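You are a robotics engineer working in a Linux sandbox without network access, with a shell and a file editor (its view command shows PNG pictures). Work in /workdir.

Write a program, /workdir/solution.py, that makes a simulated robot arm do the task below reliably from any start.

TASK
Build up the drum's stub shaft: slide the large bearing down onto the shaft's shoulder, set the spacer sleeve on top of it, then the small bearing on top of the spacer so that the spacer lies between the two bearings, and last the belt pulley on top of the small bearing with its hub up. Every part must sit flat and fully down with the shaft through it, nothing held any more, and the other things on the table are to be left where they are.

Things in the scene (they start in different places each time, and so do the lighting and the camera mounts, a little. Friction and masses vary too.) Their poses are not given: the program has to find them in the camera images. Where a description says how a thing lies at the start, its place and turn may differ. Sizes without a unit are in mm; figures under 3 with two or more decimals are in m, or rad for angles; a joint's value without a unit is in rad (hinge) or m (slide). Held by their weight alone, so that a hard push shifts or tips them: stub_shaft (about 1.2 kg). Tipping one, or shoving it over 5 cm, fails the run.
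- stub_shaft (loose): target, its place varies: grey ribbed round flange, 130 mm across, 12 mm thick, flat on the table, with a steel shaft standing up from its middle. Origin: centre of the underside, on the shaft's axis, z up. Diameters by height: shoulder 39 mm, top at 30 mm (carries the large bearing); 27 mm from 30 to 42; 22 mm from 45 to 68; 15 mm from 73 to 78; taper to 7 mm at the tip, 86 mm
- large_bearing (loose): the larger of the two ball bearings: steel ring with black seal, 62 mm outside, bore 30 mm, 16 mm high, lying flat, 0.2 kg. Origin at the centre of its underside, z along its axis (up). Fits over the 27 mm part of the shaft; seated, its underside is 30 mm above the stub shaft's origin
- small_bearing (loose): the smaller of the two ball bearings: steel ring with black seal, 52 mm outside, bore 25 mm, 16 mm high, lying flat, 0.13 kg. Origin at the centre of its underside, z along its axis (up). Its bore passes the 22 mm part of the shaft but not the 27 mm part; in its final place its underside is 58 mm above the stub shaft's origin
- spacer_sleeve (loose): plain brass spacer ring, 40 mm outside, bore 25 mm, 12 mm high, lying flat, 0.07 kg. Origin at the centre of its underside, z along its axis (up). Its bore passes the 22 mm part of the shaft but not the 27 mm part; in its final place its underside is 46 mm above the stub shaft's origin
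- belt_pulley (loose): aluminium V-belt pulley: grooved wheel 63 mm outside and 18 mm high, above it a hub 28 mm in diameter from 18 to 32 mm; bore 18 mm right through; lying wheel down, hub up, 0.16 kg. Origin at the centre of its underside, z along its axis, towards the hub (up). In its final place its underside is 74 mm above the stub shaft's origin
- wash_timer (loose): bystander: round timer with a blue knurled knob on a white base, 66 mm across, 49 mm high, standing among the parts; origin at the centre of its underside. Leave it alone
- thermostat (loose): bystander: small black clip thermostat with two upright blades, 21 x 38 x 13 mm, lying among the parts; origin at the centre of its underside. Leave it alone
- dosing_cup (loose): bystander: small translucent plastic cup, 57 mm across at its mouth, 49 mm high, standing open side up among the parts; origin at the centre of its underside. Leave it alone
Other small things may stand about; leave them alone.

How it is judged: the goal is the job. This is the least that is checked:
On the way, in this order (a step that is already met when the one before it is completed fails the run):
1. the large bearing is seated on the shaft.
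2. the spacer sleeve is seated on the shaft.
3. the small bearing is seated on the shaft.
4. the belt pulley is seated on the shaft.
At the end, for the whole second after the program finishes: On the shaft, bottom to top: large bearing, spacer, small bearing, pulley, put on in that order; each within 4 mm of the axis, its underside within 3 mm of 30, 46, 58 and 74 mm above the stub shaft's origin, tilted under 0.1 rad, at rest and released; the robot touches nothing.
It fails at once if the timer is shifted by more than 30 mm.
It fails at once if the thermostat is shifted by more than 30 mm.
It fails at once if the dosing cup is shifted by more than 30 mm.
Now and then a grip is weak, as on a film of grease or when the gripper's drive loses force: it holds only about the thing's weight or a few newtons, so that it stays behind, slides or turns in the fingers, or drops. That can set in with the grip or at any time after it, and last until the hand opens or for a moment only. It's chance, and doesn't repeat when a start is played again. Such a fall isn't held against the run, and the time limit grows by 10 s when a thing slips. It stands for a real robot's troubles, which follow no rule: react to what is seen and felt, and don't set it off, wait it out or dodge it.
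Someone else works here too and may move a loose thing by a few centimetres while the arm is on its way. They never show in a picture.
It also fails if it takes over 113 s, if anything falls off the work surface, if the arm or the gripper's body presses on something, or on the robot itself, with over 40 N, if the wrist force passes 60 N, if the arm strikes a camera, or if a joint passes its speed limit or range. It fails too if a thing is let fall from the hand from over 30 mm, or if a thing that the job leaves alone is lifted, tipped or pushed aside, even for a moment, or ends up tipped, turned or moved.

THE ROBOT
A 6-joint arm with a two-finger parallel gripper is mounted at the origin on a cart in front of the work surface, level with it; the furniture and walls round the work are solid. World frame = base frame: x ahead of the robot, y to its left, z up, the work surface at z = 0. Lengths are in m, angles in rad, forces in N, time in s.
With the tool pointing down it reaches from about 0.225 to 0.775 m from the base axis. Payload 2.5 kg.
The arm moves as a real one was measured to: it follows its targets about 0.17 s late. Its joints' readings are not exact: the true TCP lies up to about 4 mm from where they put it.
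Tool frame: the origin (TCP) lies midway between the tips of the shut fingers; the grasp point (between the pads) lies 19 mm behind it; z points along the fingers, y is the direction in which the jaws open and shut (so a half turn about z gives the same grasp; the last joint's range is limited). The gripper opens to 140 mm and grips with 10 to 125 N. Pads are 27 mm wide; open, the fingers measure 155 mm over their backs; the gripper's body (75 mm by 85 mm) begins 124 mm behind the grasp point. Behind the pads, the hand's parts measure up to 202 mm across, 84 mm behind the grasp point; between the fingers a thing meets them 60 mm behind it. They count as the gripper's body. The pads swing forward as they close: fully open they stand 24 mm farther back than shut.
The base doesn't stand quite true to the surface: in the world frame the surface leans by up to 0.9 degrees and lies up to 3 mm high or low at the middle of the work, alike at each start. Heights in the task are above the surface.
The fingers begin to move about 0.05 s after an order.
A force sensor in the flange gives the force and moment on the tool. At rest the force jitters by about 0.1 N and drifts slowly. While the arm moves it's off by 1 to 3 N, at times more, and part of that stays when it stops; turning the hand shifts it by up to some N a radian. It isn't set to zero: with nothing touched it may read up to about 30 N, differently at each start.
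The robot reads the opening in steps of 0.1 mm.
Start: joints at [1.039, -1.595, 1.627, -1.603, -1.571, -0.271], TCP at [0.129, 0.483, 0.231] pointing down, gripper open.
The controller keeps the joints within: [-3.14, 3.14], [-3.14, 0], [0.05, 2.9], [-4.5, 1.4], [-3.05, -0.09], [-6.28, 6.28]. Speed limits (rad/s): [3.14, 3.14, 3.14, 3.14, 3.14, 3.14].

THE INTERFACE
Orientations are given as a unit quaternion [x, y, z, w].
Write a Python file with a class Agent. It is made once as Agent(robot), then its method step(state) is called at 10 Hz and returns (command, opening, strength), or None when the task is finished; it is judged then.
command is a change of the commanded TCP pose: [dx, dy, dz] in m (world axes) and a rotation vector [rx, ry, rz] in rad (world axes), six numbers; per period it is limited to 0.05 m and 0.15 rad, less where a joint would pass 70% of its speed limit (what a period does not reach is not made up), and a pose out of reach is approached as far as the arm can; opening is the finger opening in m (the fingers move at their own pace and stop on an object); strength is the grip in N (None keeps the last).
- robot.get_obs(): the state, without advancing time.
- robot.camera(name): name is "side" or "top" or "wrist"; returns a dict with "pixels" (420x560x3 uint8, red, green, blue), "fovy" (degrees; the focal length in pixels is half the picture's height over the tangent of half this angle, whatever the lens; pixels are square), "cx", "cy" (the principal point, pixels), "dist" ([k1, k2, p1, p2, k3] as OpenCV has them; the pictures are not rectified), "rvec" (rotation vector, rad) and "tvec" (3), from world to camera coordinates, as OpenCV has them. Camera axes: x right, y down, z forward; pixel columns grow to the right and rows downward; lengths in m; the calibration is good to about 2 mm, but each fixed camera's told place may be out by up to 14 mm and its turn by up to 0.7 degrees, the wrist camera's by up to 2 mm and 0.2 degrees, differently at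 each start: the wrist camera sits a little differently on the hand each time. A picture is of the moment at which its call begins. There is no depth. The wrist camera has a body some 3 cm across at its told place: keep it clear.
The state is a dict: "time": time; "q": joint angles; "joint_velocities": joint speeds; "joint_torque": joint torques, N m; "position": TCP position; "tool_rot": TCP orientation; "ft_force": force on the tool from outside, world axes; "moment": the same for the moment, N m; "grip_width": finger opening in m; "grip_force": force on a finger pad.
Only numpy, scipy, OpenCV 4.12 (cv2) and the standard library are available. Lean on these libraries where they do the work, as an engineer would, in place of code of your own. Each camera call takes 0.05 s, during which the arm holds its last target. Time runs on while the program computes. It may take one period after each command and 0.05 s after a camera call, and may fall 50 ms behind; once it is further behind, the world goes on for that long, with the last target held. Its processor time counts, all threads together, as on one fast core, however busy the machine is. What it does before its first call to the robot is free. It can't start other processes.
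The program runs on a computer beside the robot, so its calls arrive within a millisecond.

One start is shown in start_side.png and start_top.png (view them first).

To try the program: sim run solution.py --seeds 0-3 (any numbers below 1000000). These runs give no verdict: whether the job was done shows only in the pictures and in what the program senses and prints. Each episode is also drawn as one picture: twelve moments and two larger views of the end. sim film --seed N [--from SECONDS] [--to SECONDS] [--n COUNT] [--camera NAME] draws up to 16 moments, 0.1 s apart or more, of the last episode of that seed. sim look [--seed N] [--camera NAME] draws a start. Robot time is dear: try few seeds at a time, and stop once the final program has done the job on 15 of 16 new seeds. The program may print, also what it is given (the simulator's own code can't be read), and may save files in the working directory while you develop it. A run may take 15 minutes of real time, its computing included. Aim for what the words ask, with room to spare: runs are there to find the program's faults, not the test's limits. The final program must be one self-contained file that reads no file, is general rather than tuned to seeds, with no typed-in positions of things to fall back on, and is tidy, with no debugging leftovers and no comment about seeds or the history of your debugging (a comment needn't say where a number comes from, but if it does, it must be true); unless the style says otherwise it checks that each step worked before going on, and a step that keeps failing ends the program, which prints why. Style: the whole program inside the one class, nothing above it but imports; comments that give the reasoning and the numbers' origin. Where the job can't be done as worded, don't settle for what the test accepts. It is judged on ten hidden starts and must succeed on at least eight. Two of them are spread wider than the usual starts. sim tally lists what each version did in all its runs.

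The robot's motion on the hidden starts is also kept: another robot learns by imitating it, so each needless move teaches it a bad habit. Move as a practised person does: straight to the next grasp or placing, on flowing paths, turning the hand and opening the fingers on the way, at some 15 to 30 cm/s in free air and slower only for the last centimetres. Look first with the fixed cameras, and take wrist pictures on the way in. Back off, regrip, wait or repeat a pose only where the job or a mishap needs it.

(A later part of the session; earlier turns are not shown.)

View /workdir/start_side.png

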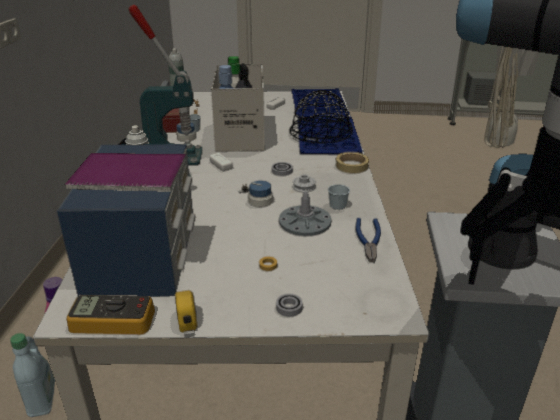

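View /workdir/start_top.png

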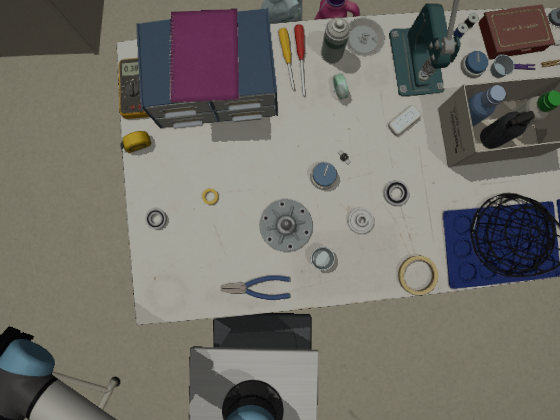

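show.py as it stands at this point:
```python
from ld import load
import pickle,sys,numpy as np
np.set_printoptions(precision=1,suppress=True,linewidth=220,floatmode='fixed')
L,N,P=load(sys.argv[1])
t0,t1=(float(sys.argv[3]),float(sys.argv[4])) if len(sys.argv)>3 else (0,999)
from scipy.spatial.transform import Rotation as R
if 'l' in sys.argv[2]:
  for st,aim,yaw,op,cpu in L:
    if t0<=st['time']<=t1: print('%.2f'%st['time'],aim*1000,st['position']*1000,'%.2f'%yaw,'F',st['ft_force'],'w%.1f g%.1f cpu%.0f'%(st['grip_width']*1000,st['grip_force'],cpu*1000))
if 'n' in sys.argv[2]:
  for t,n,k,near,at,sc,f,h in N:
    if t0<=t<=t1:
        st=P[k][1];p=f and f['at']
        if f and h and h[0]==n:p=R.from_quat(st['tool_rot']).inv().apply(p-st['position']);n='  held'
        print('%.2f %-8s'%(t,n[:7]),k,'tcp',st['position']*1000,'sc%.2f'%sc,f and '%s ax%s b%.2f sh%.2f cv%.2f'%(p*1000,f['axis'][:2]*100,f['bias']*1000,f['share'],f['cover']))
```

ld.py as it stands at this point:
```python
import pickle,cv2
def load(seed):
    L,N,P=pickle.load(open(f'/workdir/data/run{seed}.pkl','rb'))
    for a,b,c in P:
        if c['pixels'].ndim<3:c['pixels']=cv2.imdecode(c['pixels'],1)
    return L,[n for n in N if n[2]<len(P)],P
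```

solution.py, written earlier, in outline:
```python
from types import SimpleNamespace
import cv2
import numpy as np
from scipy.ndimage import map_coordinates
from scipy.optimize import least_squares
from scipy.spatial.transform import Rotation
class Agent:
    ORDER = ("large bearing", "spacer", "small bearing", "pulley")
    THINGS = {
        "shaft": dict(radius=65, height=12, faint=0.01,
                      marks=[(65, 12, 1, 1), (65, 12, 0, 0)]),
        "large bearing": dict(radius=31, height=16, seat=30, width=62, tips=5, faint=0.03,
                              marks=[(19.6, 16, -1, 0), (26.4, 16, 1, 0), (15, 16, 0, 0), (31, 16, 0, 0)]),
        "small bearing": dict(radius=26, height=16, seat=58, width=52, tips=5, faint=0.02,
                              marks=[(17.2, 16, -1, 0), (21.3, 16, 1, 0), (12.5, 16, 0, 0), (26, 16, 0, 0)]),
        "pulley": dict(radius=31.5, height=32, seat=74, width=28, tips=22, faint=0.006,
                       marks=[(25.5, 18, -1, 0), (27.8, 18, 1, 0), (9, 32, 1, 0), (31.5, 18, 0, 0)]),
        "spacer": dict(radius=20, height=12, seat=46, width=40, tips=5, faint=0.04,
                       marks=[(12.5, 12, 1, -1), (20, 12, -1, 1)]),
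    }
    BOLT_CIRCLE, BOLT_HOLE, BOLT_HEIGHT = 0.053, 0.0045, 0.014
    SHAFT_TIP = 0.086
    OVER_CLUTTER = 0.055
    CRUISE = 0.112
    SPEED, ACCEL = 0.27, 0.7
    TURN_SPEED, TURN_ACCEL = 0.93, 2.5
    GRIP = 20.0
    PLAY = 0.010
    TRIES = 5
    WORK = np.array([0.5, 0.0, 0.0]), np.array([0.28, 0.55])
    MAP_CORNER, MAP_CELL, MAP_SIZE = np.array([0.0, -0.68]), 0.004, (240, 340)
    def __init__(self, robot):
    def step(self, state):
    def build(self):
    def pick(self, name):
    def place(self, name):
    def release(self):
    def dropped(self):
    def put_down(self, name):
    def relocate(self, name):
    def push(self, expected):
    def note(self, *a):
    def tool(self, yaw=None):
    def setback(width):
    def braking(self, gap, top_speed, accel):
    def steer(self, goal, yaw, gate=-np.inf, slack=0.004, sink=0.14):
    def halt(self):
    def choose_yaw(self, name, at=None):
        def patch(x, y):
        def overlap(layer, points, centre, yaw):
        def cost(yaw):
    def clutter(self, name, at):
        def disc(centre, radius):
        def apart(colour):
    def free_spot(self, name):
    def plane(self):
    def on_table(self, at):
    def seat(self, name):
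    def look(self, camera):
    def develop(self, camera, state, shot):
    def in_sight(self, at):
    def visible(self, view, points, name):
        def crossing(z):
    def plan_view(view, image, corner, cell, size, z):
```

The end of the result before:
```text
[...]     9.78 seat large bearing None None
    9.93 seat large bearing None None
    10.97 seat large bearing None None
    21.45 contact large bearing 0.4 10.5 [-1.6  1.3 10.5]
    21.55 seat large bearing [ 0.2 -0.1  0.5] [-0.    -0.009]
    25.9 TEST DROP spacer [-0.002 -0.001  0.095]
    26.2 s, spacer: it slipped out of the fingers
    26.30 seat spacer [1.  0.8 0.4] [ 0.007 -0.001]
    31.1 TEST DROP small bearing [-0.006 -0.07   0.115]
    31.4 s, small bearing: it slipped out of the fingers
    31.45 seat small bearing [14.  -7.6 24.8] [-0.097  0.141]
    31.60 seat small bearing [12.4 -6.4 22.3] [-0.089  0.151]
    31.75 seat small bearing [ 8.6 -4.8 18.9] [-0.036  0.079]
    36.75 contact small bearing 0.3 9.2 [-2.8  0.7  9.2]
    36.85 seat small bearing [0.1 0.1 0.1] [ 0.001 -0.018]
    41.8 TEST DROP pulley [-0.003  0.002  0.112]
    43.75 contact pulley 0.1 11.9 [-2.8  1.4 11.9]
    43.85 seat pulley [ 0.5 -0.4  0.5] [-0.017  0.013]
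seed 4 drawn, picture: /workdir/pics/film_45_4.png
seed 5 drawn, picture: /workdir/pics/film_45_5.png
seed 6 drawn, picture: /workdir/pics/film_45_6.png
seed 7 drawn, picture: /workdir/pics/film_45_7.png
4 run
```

```bash
cd /workdir; python3 show.py 4 n 24.5 28 | cut -c1-150; python3 show.py 6 n 10.5 13| cut -c1-150; python3 show.py 7 n 7 10| cut -c1-150; python3 - <<'E'
from ld import load
import cv2,numpy as np
o=[]
for s,t in((4,26.5),(4,28.6),(5,6.35),(5,25.6),(6,11.1),(6,12.2),(7,8.5),(7,31.75),(4,50.3)):
    L,N,P=load(s);p=min((p for p in P if p[0]=='wrist'),key=lambda p:abs(p[1]['time']-t));o.append(p[2]['pixels'][...,::-1])
cv2.imwrite('m.png',np.vstack([np.hstack(o[i:i+3]) for i in(0,3,6)]))
E
```

View /workdir/m.png

```text
25.02 pulley   93 tcp [ 566.4 -137.9  110.8] sc0.30 None
25.18 pulley   94 tcp [ 588.2 -163.9  111.2] sc0.34 None
25.32 pulley   95 tcp [ 613.0 -193.2  110.9] sc0.24 None
25.48 pulley   96 tcp [ 638.3 -223.3  104.5] sc0.22 None
25.62 pulley   97 tcp [ 658.7 -248.0   92.6] sc0.27 None
25.77 pulley   98 tcp [ 672.6 -264.7   84.0] sc0.27 None
25.93 pulley   99 tcp [ 679.5 -272.9   81.3] sc0.33 None
26.07 pulley   100 tcp [ 681.2 -274.9   80.7] sc0.30 None
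26.23 pulley   101 tcp [ 681.5 -275.2   80.7] sc0.30 None
26.38 pulley   102 tcp [ 681.6 -275.3   80.7] sc0.30 None
26.52 pulley   103 tcp [ 681.6 -275.3   80.7] sc0.31 None
26.68 pulley   104 tcp [ 681.6 -275.3   80.7] sc0.30 None
26.82 pulley   105 tcp [ 681.6 -275.3   80.7] sc0.31 None
26.98 pulley   106 tcp [ 681.6 -275.3   80.7] sc0.32 None
27.12 pulley   107 tcp [ 680.1 -274.7   81.7] sc0.00 None
27.12 pulley   107 tcp [ 680.1 -274.7   81.7] sc0.33 None
27.27 pulley   108 tcp [ 669.9 -270.1   93.5] sc0.00 None
27.27 pulley   108 tcp [ 669.9 -270.1   93.5] sc0.33 None
27.43 pulley   109 tcp [ 659.2 -265.2  106.8] sc0.00 None
27.43 pulley   109 tcp [ 659.2 -265.2  106.8] sc0.25 None
27.57 pulley   110 tcp [ 655.3 -263.4  111.7] sc0.00 None
27.57 pulley   110 tcp [ 655.3 -263.4  111.7] sc0.25 None
10.70 spacer   31 tcp [543.3  -8.8 108.3] sc0.10 None
10.70 spacer   31 tcp [543.3  -8.8 108.3] sc0.13 None
10.85 spacer   32 tcp [534.5  -6.1 102.8] sc0.09 None
10.85 spacer   32 tcp [534.5  -6.1 102.8] sc0.16 None
11.00 spacer   33 tcp [524.5 -11.7 110.0] sc0.10 None
11.00 spacer   33 tcp [524.5 -11.7 110.0] sc0.10 None
11.15 spacer   34 tcp [519.8 -14.8 112.9] sc0.11 None
11.15 spacer   34 tcp [519.8 -14.8 112.9] sc0.09 None
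12.20 spacer   35 tcp [518.6 -15.6 238.5] sc0.05 None
12.20 spacer   35 tcp [518.6 -15.6 238.5] sc0.33 None
7.10 large b  16 tcp [588.0 -20.8 106.9] sc0.41 [594.8 -11.1  22.5] ax[ -3.6 -12.6] b-0.09 sh0.43 cv0.43
7.10 large b  16 tcp [588.0 -20.8 106.9] sc0.49 [566.9 -90.1   6.0] ax[ 3.6 -2.9] b0.49 sh0.43 cv0.14
7.25 large b  17 tcp [584.9 -15.0 101.5] sc0.37 [594.7 -11.4  21.0] ax[-3.8 -8.3] b0.14 sh0.42 cv0.42
7.25 large b  17 tcp [584.9 -15.0 101.5] sc0.63 [ 566.6 -136.1   12.7] ax[-0.8 18.8] b0.03 sh1.00 cv0.33
7.30 large b  18 tcp [580.8 -16.1 103.5] sc0.86 [ 573.8 -133.7   21.9] ax[0.9 0.8] b-0.03 sh0.96 cv0.46
7.53 large b  19 tcp [569.2 -22.3 111.2] sc0.76 [ 579.0 -141.9    1.5] ax[0.1 0.2] b0.01 sh1.00 cv0.90
7.67 large b  20 tcp [562.7 -39.9 112.6] sc0.74 [ 579.2 -141.9    1.2] ax[-0.1  0.2] b0.03 sh1.00 cv1.00
7.83 large b  21 tcp [562.1 -69.2 112.8] sc0.73 [ 579.4 -141.6    1.2] ax[0.0 0.3] b0.04 sh0.99 cv0.99
7.97 large b  22 tcp [566.8 -98.7 112.7] sc0.68 [ 579.5 -141.3    0.9] ax[-0.2  0.2] b0.03 sh0.99 cv0.99
8.12 large b  23 tcp [ 571.1 -120.0  110.6] sc0.64 [ 579.9 -140.9    1.5] ax[ 0.2 -0.0] b0.01 sh0.99 cv0.99
8.28 large b  24 tcp [ 573.1 -130.5  104.8] sc0.64 [ 580.2 -140.8    1.5] ax[0.1 0.5] b0.04 sh0.99 cv0.99
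8.43 large b  25 tcp [ 573.6 -133.1  102.4] sc0.64 [ 580.4 -140.5    1.2] ax[-0.0  0.3] b0.01 sh0.96 cv0.96
8.57 large b  26 tcp [ 573.8 -133.6  101.9] sc0.66 [ 580.6 -140.4    1.5] ax[0.1 0.0] b0.08 sh0.99 cv0.99
8.72 large b  27 tcp [ 573.8 -133.7  101.9] sc0.64 [ 581.0 -140.3    1.7] ax[-0.0 -0.1] b0.01 sh1.00 cv1.00
8.88 large b  28 tcp [ 573.8 -133.7  101.9] sc0.63 [ 581.2 -140.4    1.9] ax[-0.2  0.7] b0.03 sh1.00 cv1.00
9.03 large b  29 tcp [ 573.8 -133.7  101.9] sc0.62 [ 581.3 -140.4    2.2] ax[-0.6  0.5] b0.02 sh1.00 cv1.00
9.18 large b  30 tcp [ 573.8 -133.7  101.9] sc0.62 [ 581.2 -140.3    2.0] ax[-0.1  0.3] b0.01 sh1.00 cv1.00
9.32 large b  31 tcp [ 573.8 -133.7  101.9] sc0.62 [ 581.2 -140.3    1.8] ax[-0.2  0.2] b0.02 sh1.00 cv1.00
9.47 large b  32 tcp [ 573.0 -132.4  103.0] sc0.04 None
9.47 large b  32 tcp [ 573.0 -132.4  103.0] sc0.75 [ 581.4 -140.5    2.6] ax[-0.5  1.8] b0.01 sh1.00 cv1.00
9.62 large b  33 tcp [ 568.0 -122.4  114.4] sc0.06 None
9.62 large b  33 tcp [ 568.0 -122.4  114.4] sc0.78 [ 581.3 -140.4    2.2] ax[-1.1  1.8] b0.03 sh0.99 cv0.99
9.78 large b  34 tcp [ 562.7 -111.6  124.5] sc0.09 None
9.78 large b  34 tcp [ 562.7 -111.6  124.5] sc0.75 [ 581.0 -140.2    1.2] ax[0.1 1.2] b0.05 sh0.99 cv0.99
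9.93 large b  35 tcp [ 560.6 -107.9  127.2] sc0.08 None
9.93 large b  35 tcp [ 560.6 -107.9  127.2] sc0.75 [ 581.0 -140.2    1.2] ax[0.6 1.7] b0.04 sh0.98 cv0.98
```

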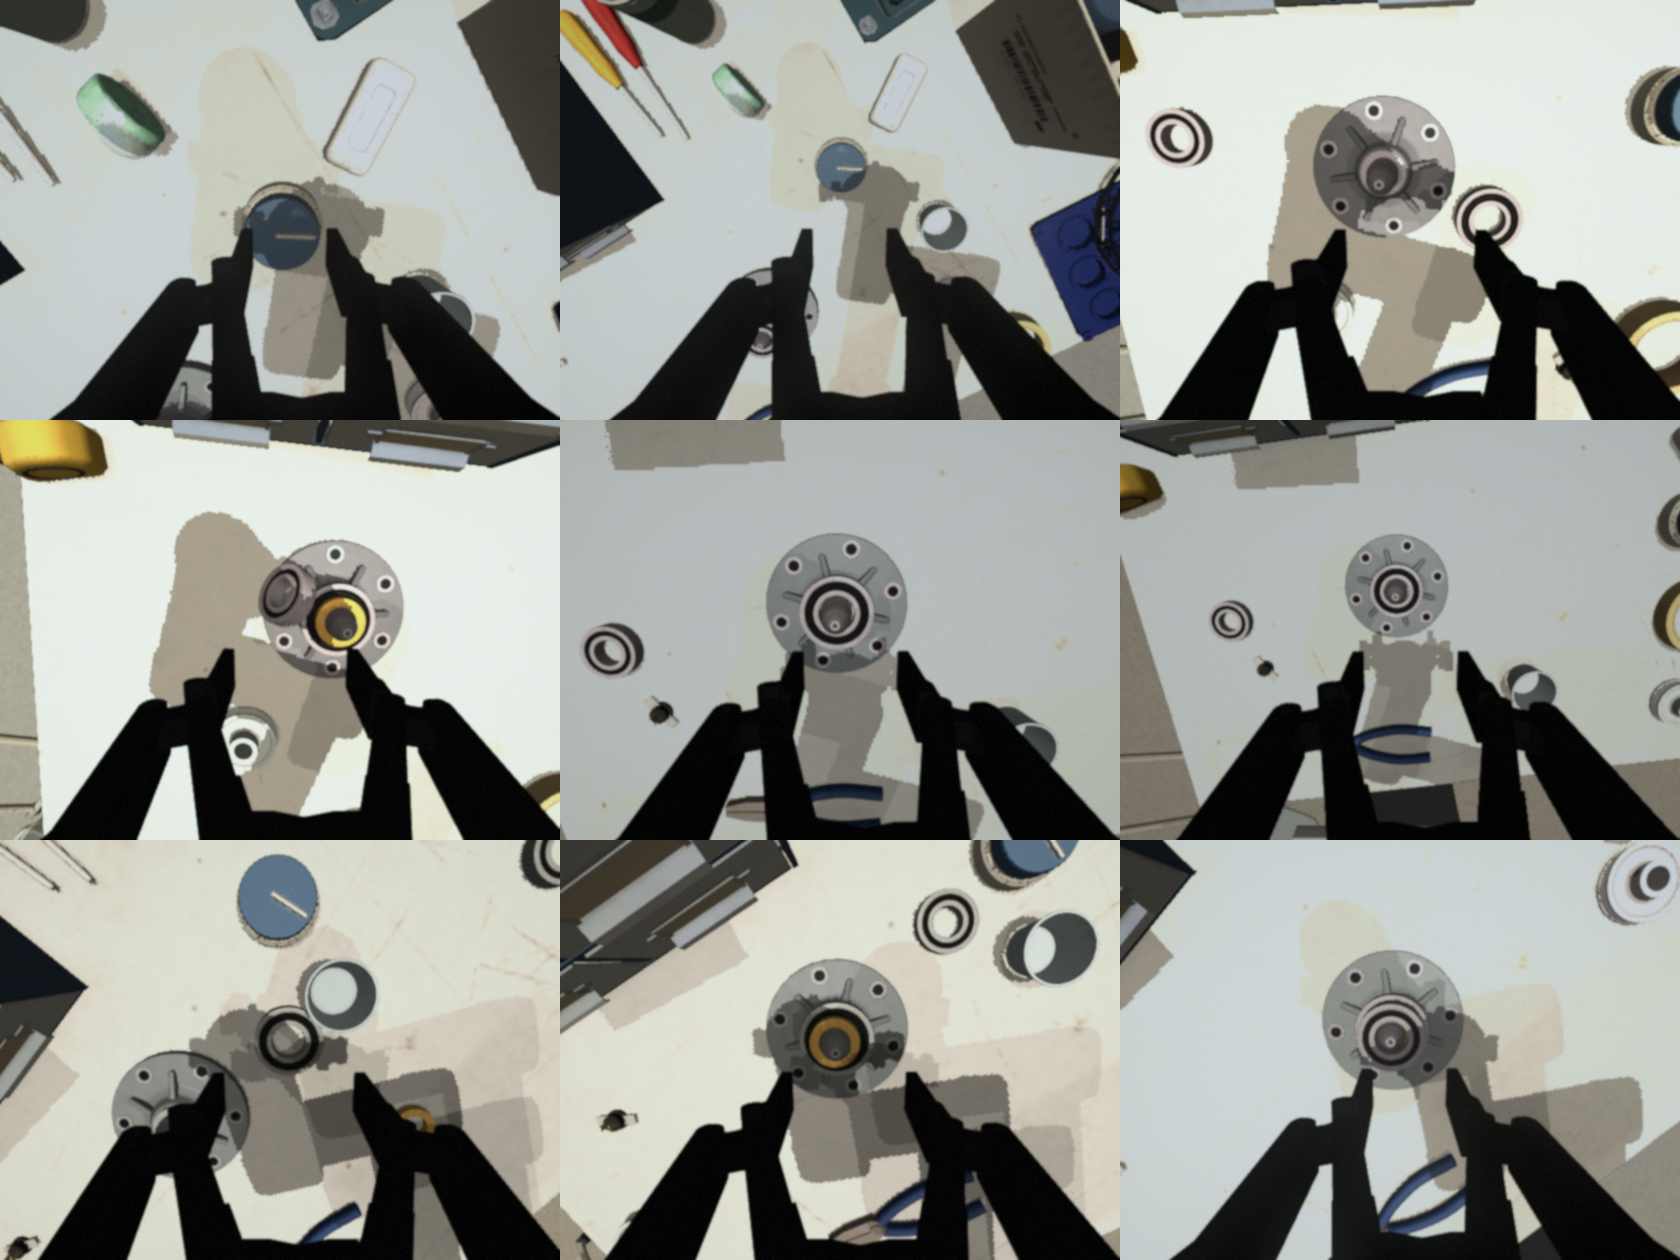

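```bash
cd /workdir; cat > surv.py <<'E'
import pickle,sys,time
from solution import *
np.set_printoptions(precision=2,suppress=True,linewidth=220)
G=pickle.load(open('/workdir/data/pulley_gt.pkl','rb'))
D=[pickle.load(open(f'/workdir/data/start{s}.pkl','rb')) for s in range(24)]
def run(cell,names):
    out={n:[] for n in names}
    for seed,d in enumerate(D):
        A=Agent(None);v=A.develop('top',d['st'],d['top']);taken=[]
        for n in A.THINGS:
            at,sc=A.search(v,n,*A.WORK,cell,taken)[:2];r=A.THINGS[n]['radius']/1000
            if n=='pulley':
                at,sc=A.search(v,n,np.r_[G[seed],0],.012,cell)[:2]
            taken.append((at,r))
            if n in names: out[n].append((sc,A.search(v,n,*A.WORK,cell,taken)[1]))
    for n,o in out.items():
        o=np.array(o);print('  ',n,'true',np.sort(o[:,0])[:4],'false',np.sort(o[:,1])[-4:],'margin',np.sort(o[:,0]-o[:,1])[:3])
if __name__=='__main__':
    run(.002,list(Agent.THINGS))
    P=Agent.THINGS['pulley']
    for faint,marks in[(.01,[(25,18,-1,0),(28.3,18,1,0),(16,18,1,0),(9,32,1,0),(31.5,18,0,0)]),(.02,[(25,18,-1,0),(28.3,18,1,0),(16,18,1,0),(9,32,1,0),(31.5,18,0,0)]),(.01,[(25,18,-1,0),(28.3,18,1,0),(16,18,1,0),(9,32,1,0),(13,32,-1,0),(31.5,18,0,0)]),(.01,[(25.5,18,-1,0),(27.8,18,1,0),(16,18,1,0),(9,32,1,0),(13.5,32,-1,0),(31.5,18,0,0)]),(.01,[(25,18,-1,0),(28.3,18,1,0),(16,18,1,0),(9,32,1,0),(13.5,32,-1,0)])]:
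        P['faint']=faint;P['marks']=marks;print(faint,marks);run(.002,['pulley'])
E
python3 surv.py;  python3 - <<'E'
from ld import load
import cv2,numpy as np
L,N,P=load(6);p=[p for p in P if p[0]=='top'];cv2.imwrite('m.png',cv2.resize(p[1][2]['pixels'][...,::-1],None,fx=2,fy=2,interpolation=cv2.INTER_CUBIC))
E
```

View /workdir/m.png

```text
   shaft true [0.64 0.72 0.81 0.82] false [0.37 0.38 0.39 0.41] margin [0.25 0.36 0.47]
   large bearing true [0.65 0.68 0.68 0.69] false [0.55 0.55 0.55 0.63] margin [0.06 0.15 0.16]
   small bearing true [0.64 0.64 0.64 0.65] false [0.43 0.44 0.46 0.46] margin [0.25 0.25 0.25]
   pulley true [0.41 0.46 0.46 0.48] false [0.38 0.39 0.41 0.42] margin [-0.01  0.1   0.13]
   spacer true [0.94 0.95 0.96 0.97] false [0.46 0.46 0.46 0.48] margin [0.51 0.51 0.52]
0.01 [(25, 18, -1, 0), (28.3, 18, 1, 0), (16, 18, 1, 0), (9, 32, 1, 0), (31.5, 18, 0, 0)]
   pulley true [0.43 0.45 0.47 0.47] false [0.35 0.36 0.36 0.4 ] margin [0.07 0.13 0.16]
0.02 [(25, 18, -1, 0), (28.3, 18, 1, 0), (16, 18, 1, 0), (9, 32, 1, 0), (31.5, 18, 0, 0)]
   pulley true [0.41 0.43 0.44 0.45] false [0.34 0.36 0.36 0.39] margin [0.05 0.1  0.12]
0.01 [(25, 18, -1, 0), (28.3, 18, 1, 0), (16, 18, 1, 0), (9, 32, 1, 0), (13, 32, -1, 0), (31.5, 18, 0, 0)]
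   pulley true [0.44 0.45 0.46 0.49] false [0.3  0.31 0.33 0.35] margin [0.09 0.17 0.21]
0.01 [(25.5, 18, -1, 0), (27.8, 18, 1, 0), (16, 18, 1, 0), (9, 32, 1, 0), (13.5, 32, -1, 0), (31.5, 18, 0, 0)]
   pulley true [0.42 0.43 0.46 0.48] false [0.26 0.26 0.28 0.3 ] margin [0.12 0.17 0.23]
0.01 [(25, 18, -1, 0), (28.3, 18, 1, 0), (16, 18, 1, 0), (9, 32, 1, 0), (13.5, 32, -1, 0)]
   pulley true [0.45 0.45 0.48 0.48] false [0.28 0.28 0.29 0.3 ] margin [0.18 0.18 0.2 ]
```

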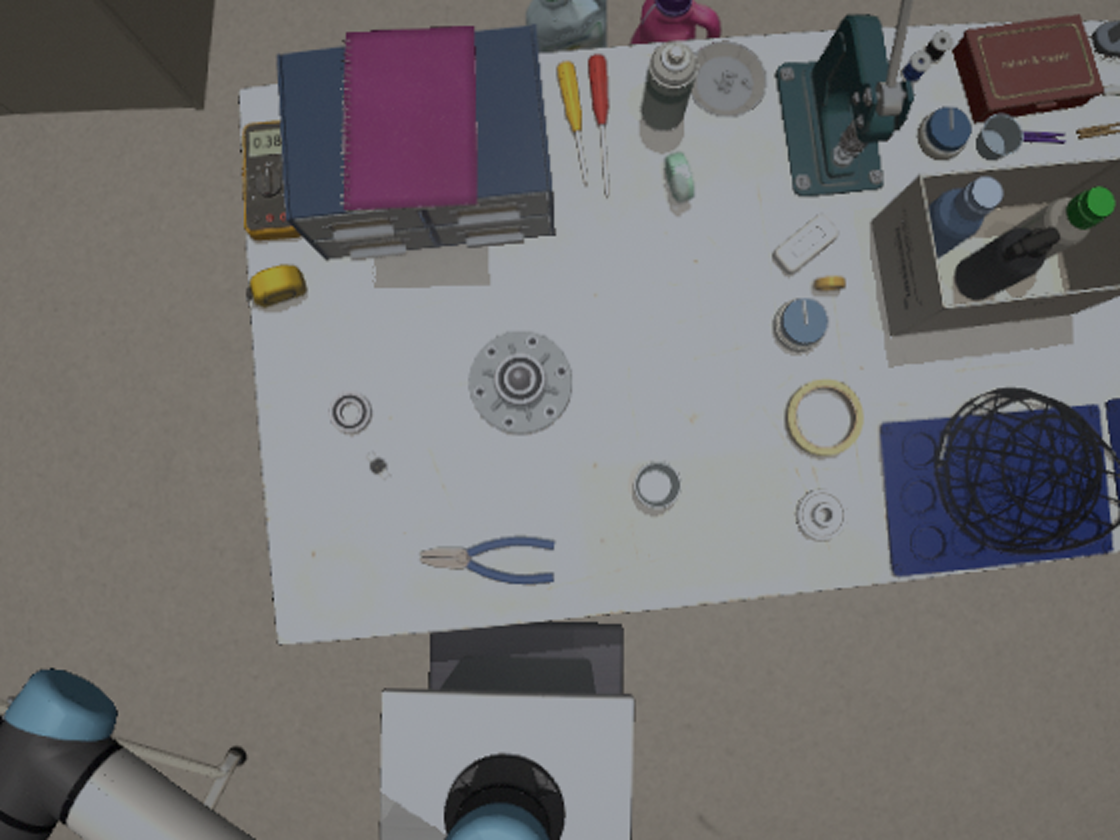

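```bash
cd /workdir; cat > /tmp/s2.py <<'E'
import sys;sys.path.insert(0,'/workdir')
from surv import *
o=[]
for seed,d in enumerate(D):
    A=Agent(None);v=A.develop('top',d['st'],d['top']);at,_=A.search(v,'shaft',*A.WORK,.002);tk=[(at,.065)];col=[]
    for k in range(2):
        at,sc=A.search(v,'large bearing',*A.WORK,.002,tk);tk.append((at,.031))
        im=A.plan_view(v,np.ascontiguousarray(v.pixels[...,::-1]),at[:2]-.045,.0007,(130,130),.016);cv2.putText(im,'%d %.2f'%(seed,sc),(2,14),0,.5,(0,0,255),1);col.append(im)
    o.append(np.vstack(col))
cv2.imwrite('/workdir/m.png',np.vstack([np.hstack(o[:12]),np.hstack(o[12:])]))
P=Agent.THINGS['large bearing']
for faint,marks in[(.1,P['marks']),(.03,[(19.6,16,-1,0),(26.4,16,1,0)]),(.1,[(19.6,16,-1,0),(26.4,16,1,0)]),(.06,[(19.6,16,-1,0),(26.4,16,1,0),(19.6,16,-1,0),(26.4,16,1,0),(14,16,0,0),(31.5,16,0,0)]),(.06,[(19.6,16,-1,0),(26.4,16,1,0),(14,16,1,0)])]:
    P['faint']=faint;P['marks']=marks;print(faint,marks);run(.002,['large bearing'])
E
python3 /tmp/s2.py
```

View /workdir/m.png

```text
0.1 [(19.6, 16, -1, 0), (26.4, 16, 1, 0), (15, 16, 0, 0), (31, 16, 0, 0)]
   large bearing true [0.55 0.55 0.56 0.57] false [0.41 0.42 0.42 0.45] margin [0.13 0.14 0.16]
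0.03 [(19.6, 16, -1, 0), (26.4, 16, 1, 0)]
   large bearing true [0.98 0.98 0.98 0.98] false [0.83 0.85 0.88 0.89] margin [0.11 0.11 0.13]
0.1 [(19.6, 16, -1, 0), (26.4, 16, 1, 0)]
   large bearing true [0.91 0.92 0.93 0.94] false [0.62 0.71 0.72 0.73] margin [0.2  0.24 0.25]
0.06 [(19.6, 16, -1, 0), (26.4, 16, 1, 0), (19.6, 16, -1, 0), (26.4, 16, 1, 0), (14, 16, 0, 0), (31.5, 16, 0, 0)]
   large bearing true [0.71 0.71 0.72 0.72] false [0.51 0.56 0.57 0.6 ] margin [0.13 0.2  0.22]
0.06 [(19.6, 16, -1, 0), (26.4, 16, 1, 0), (14, 16, 1, 0)]
   large bearing true [0.55 0.63 0.63 0.65] false [0.5  0.52 0.52 0.55] margin [0.13 0.15 0.16]
```

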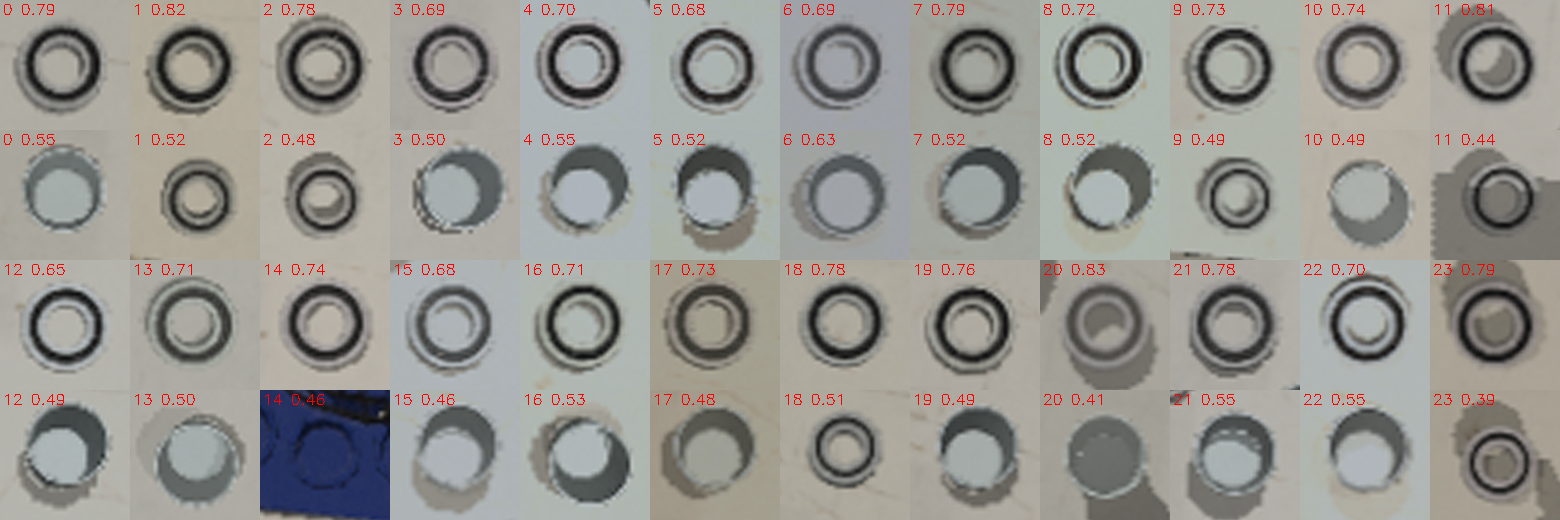

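```bash
cd /workdir; cat > /tmp/s2.py <<'E'
import sys;sys.path.insert(0,'/workdir')
from surv import *
T=Agent.THINGS
T['pulley'].update(faint=.01,marks=[(25.3,18,-1,0),(28,18,1,0),(16,18,1,0),(9,32,1,0),(13.5,32,-1,0)])
for fs,fl,fm in((.02,.1,.05),(.05,.15,.1),(.01,.2,.03)):
    T['shaft'].update(faint=fs,marks=[(65,12,1,1)])
    T['large bearing'].update(faint=fl,marks=[(19.6,16,-1,0),(26.4,16,1,0)])
    T['small bearing'].update(faint=fm,marks=[(17.2,16,-1,0),(21.3,16,1,0)])
    print(fs,fl,fm);run(.002,list(T)[:4])
E
python3 /tmp/s2.py; python3 - <<'E'
from ld import load
import cv2,numpy as np
from solution import *
A=Agent(None);o=[]
for s in(5,):
    L,N,P=load(s)
    for c,st,sh in P[8::9]:
        if c=='wrist':print(st['time'],np.percentile(sh['pixels'],[50,90]),end=';')
E
```

```text
0.02 0.1 0.05
   shaft true [0.6  0.76 0.84 0.85] false [0.39 0.39 0.43 0.45] margin [0.17 0.37 0.47]
   large bearing true [0.91 0.92 0.93 0.94] false [0.62 0.71 0.72 0.73] margin [0.2  0.24 0.25]
   small bearing true [0.85 0.86 0.87 0.88] false [0.44 0.5  0.54 0.58] margin [0.38 0.41 0.42]
   pulley true [0.44 0.45 0.46 0.47] false [0.27 0.27 0.27 0.29] margin [0.18 0.18 0.2 ]
0.05 0.15 0.1
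   shaft true [0.55 0.64 0.73 0.74] false [0.36 0.36 0.37 0.39] margin [0.19 0.28 0.41]
   large bearing true [0.83 0.86 0.87 0.89] false [0.56 0.62 0.62 0.63] margin [0.24 0.29 0.32]
   small bearing true [0.78 0.83 0.84 0.84] false [0.38 0.41 0.44 0.46] margin [0.46 0.48 0.48]
   pulley true [0.44 0.45 0.46 0.47] false [0.27 0.27 0.27 0.29] margin [0.18 0.18 0.2 ]
0.01 0.2 0.03
   shaft true [0.64 0.79 0.86 0.87] false [0.42 0.43 0.46 0.46] margin [0.18 0.38 0.47]
   large bearing true [0.74 0.8  0.81 0.84] false [0.5  0.54 0.55 0.56] margin [0.25 0.32 0.37]
   small bearing true [0.86 0.87 0.88 0.88] false [0.47 0.53 0.57 0.64] margin [0.32 0.39 0.39]
   pulley true [0.44 0.45 0.46 0.47] false [0.27 0.27 0.27 0.29] margin [0.18 0.18 0.2 ]
3.75 [220. 235.];5.8 [226. 237.];7.2167 [235. 243.];9.1667 [229. 244.];12.8167 [219. 230.];15.9667 [236. 243.];17.4167 [232. 239.];19.4667 [231. 239.];21.9167 [206. 240.];23.2667 [165. 240.];
```

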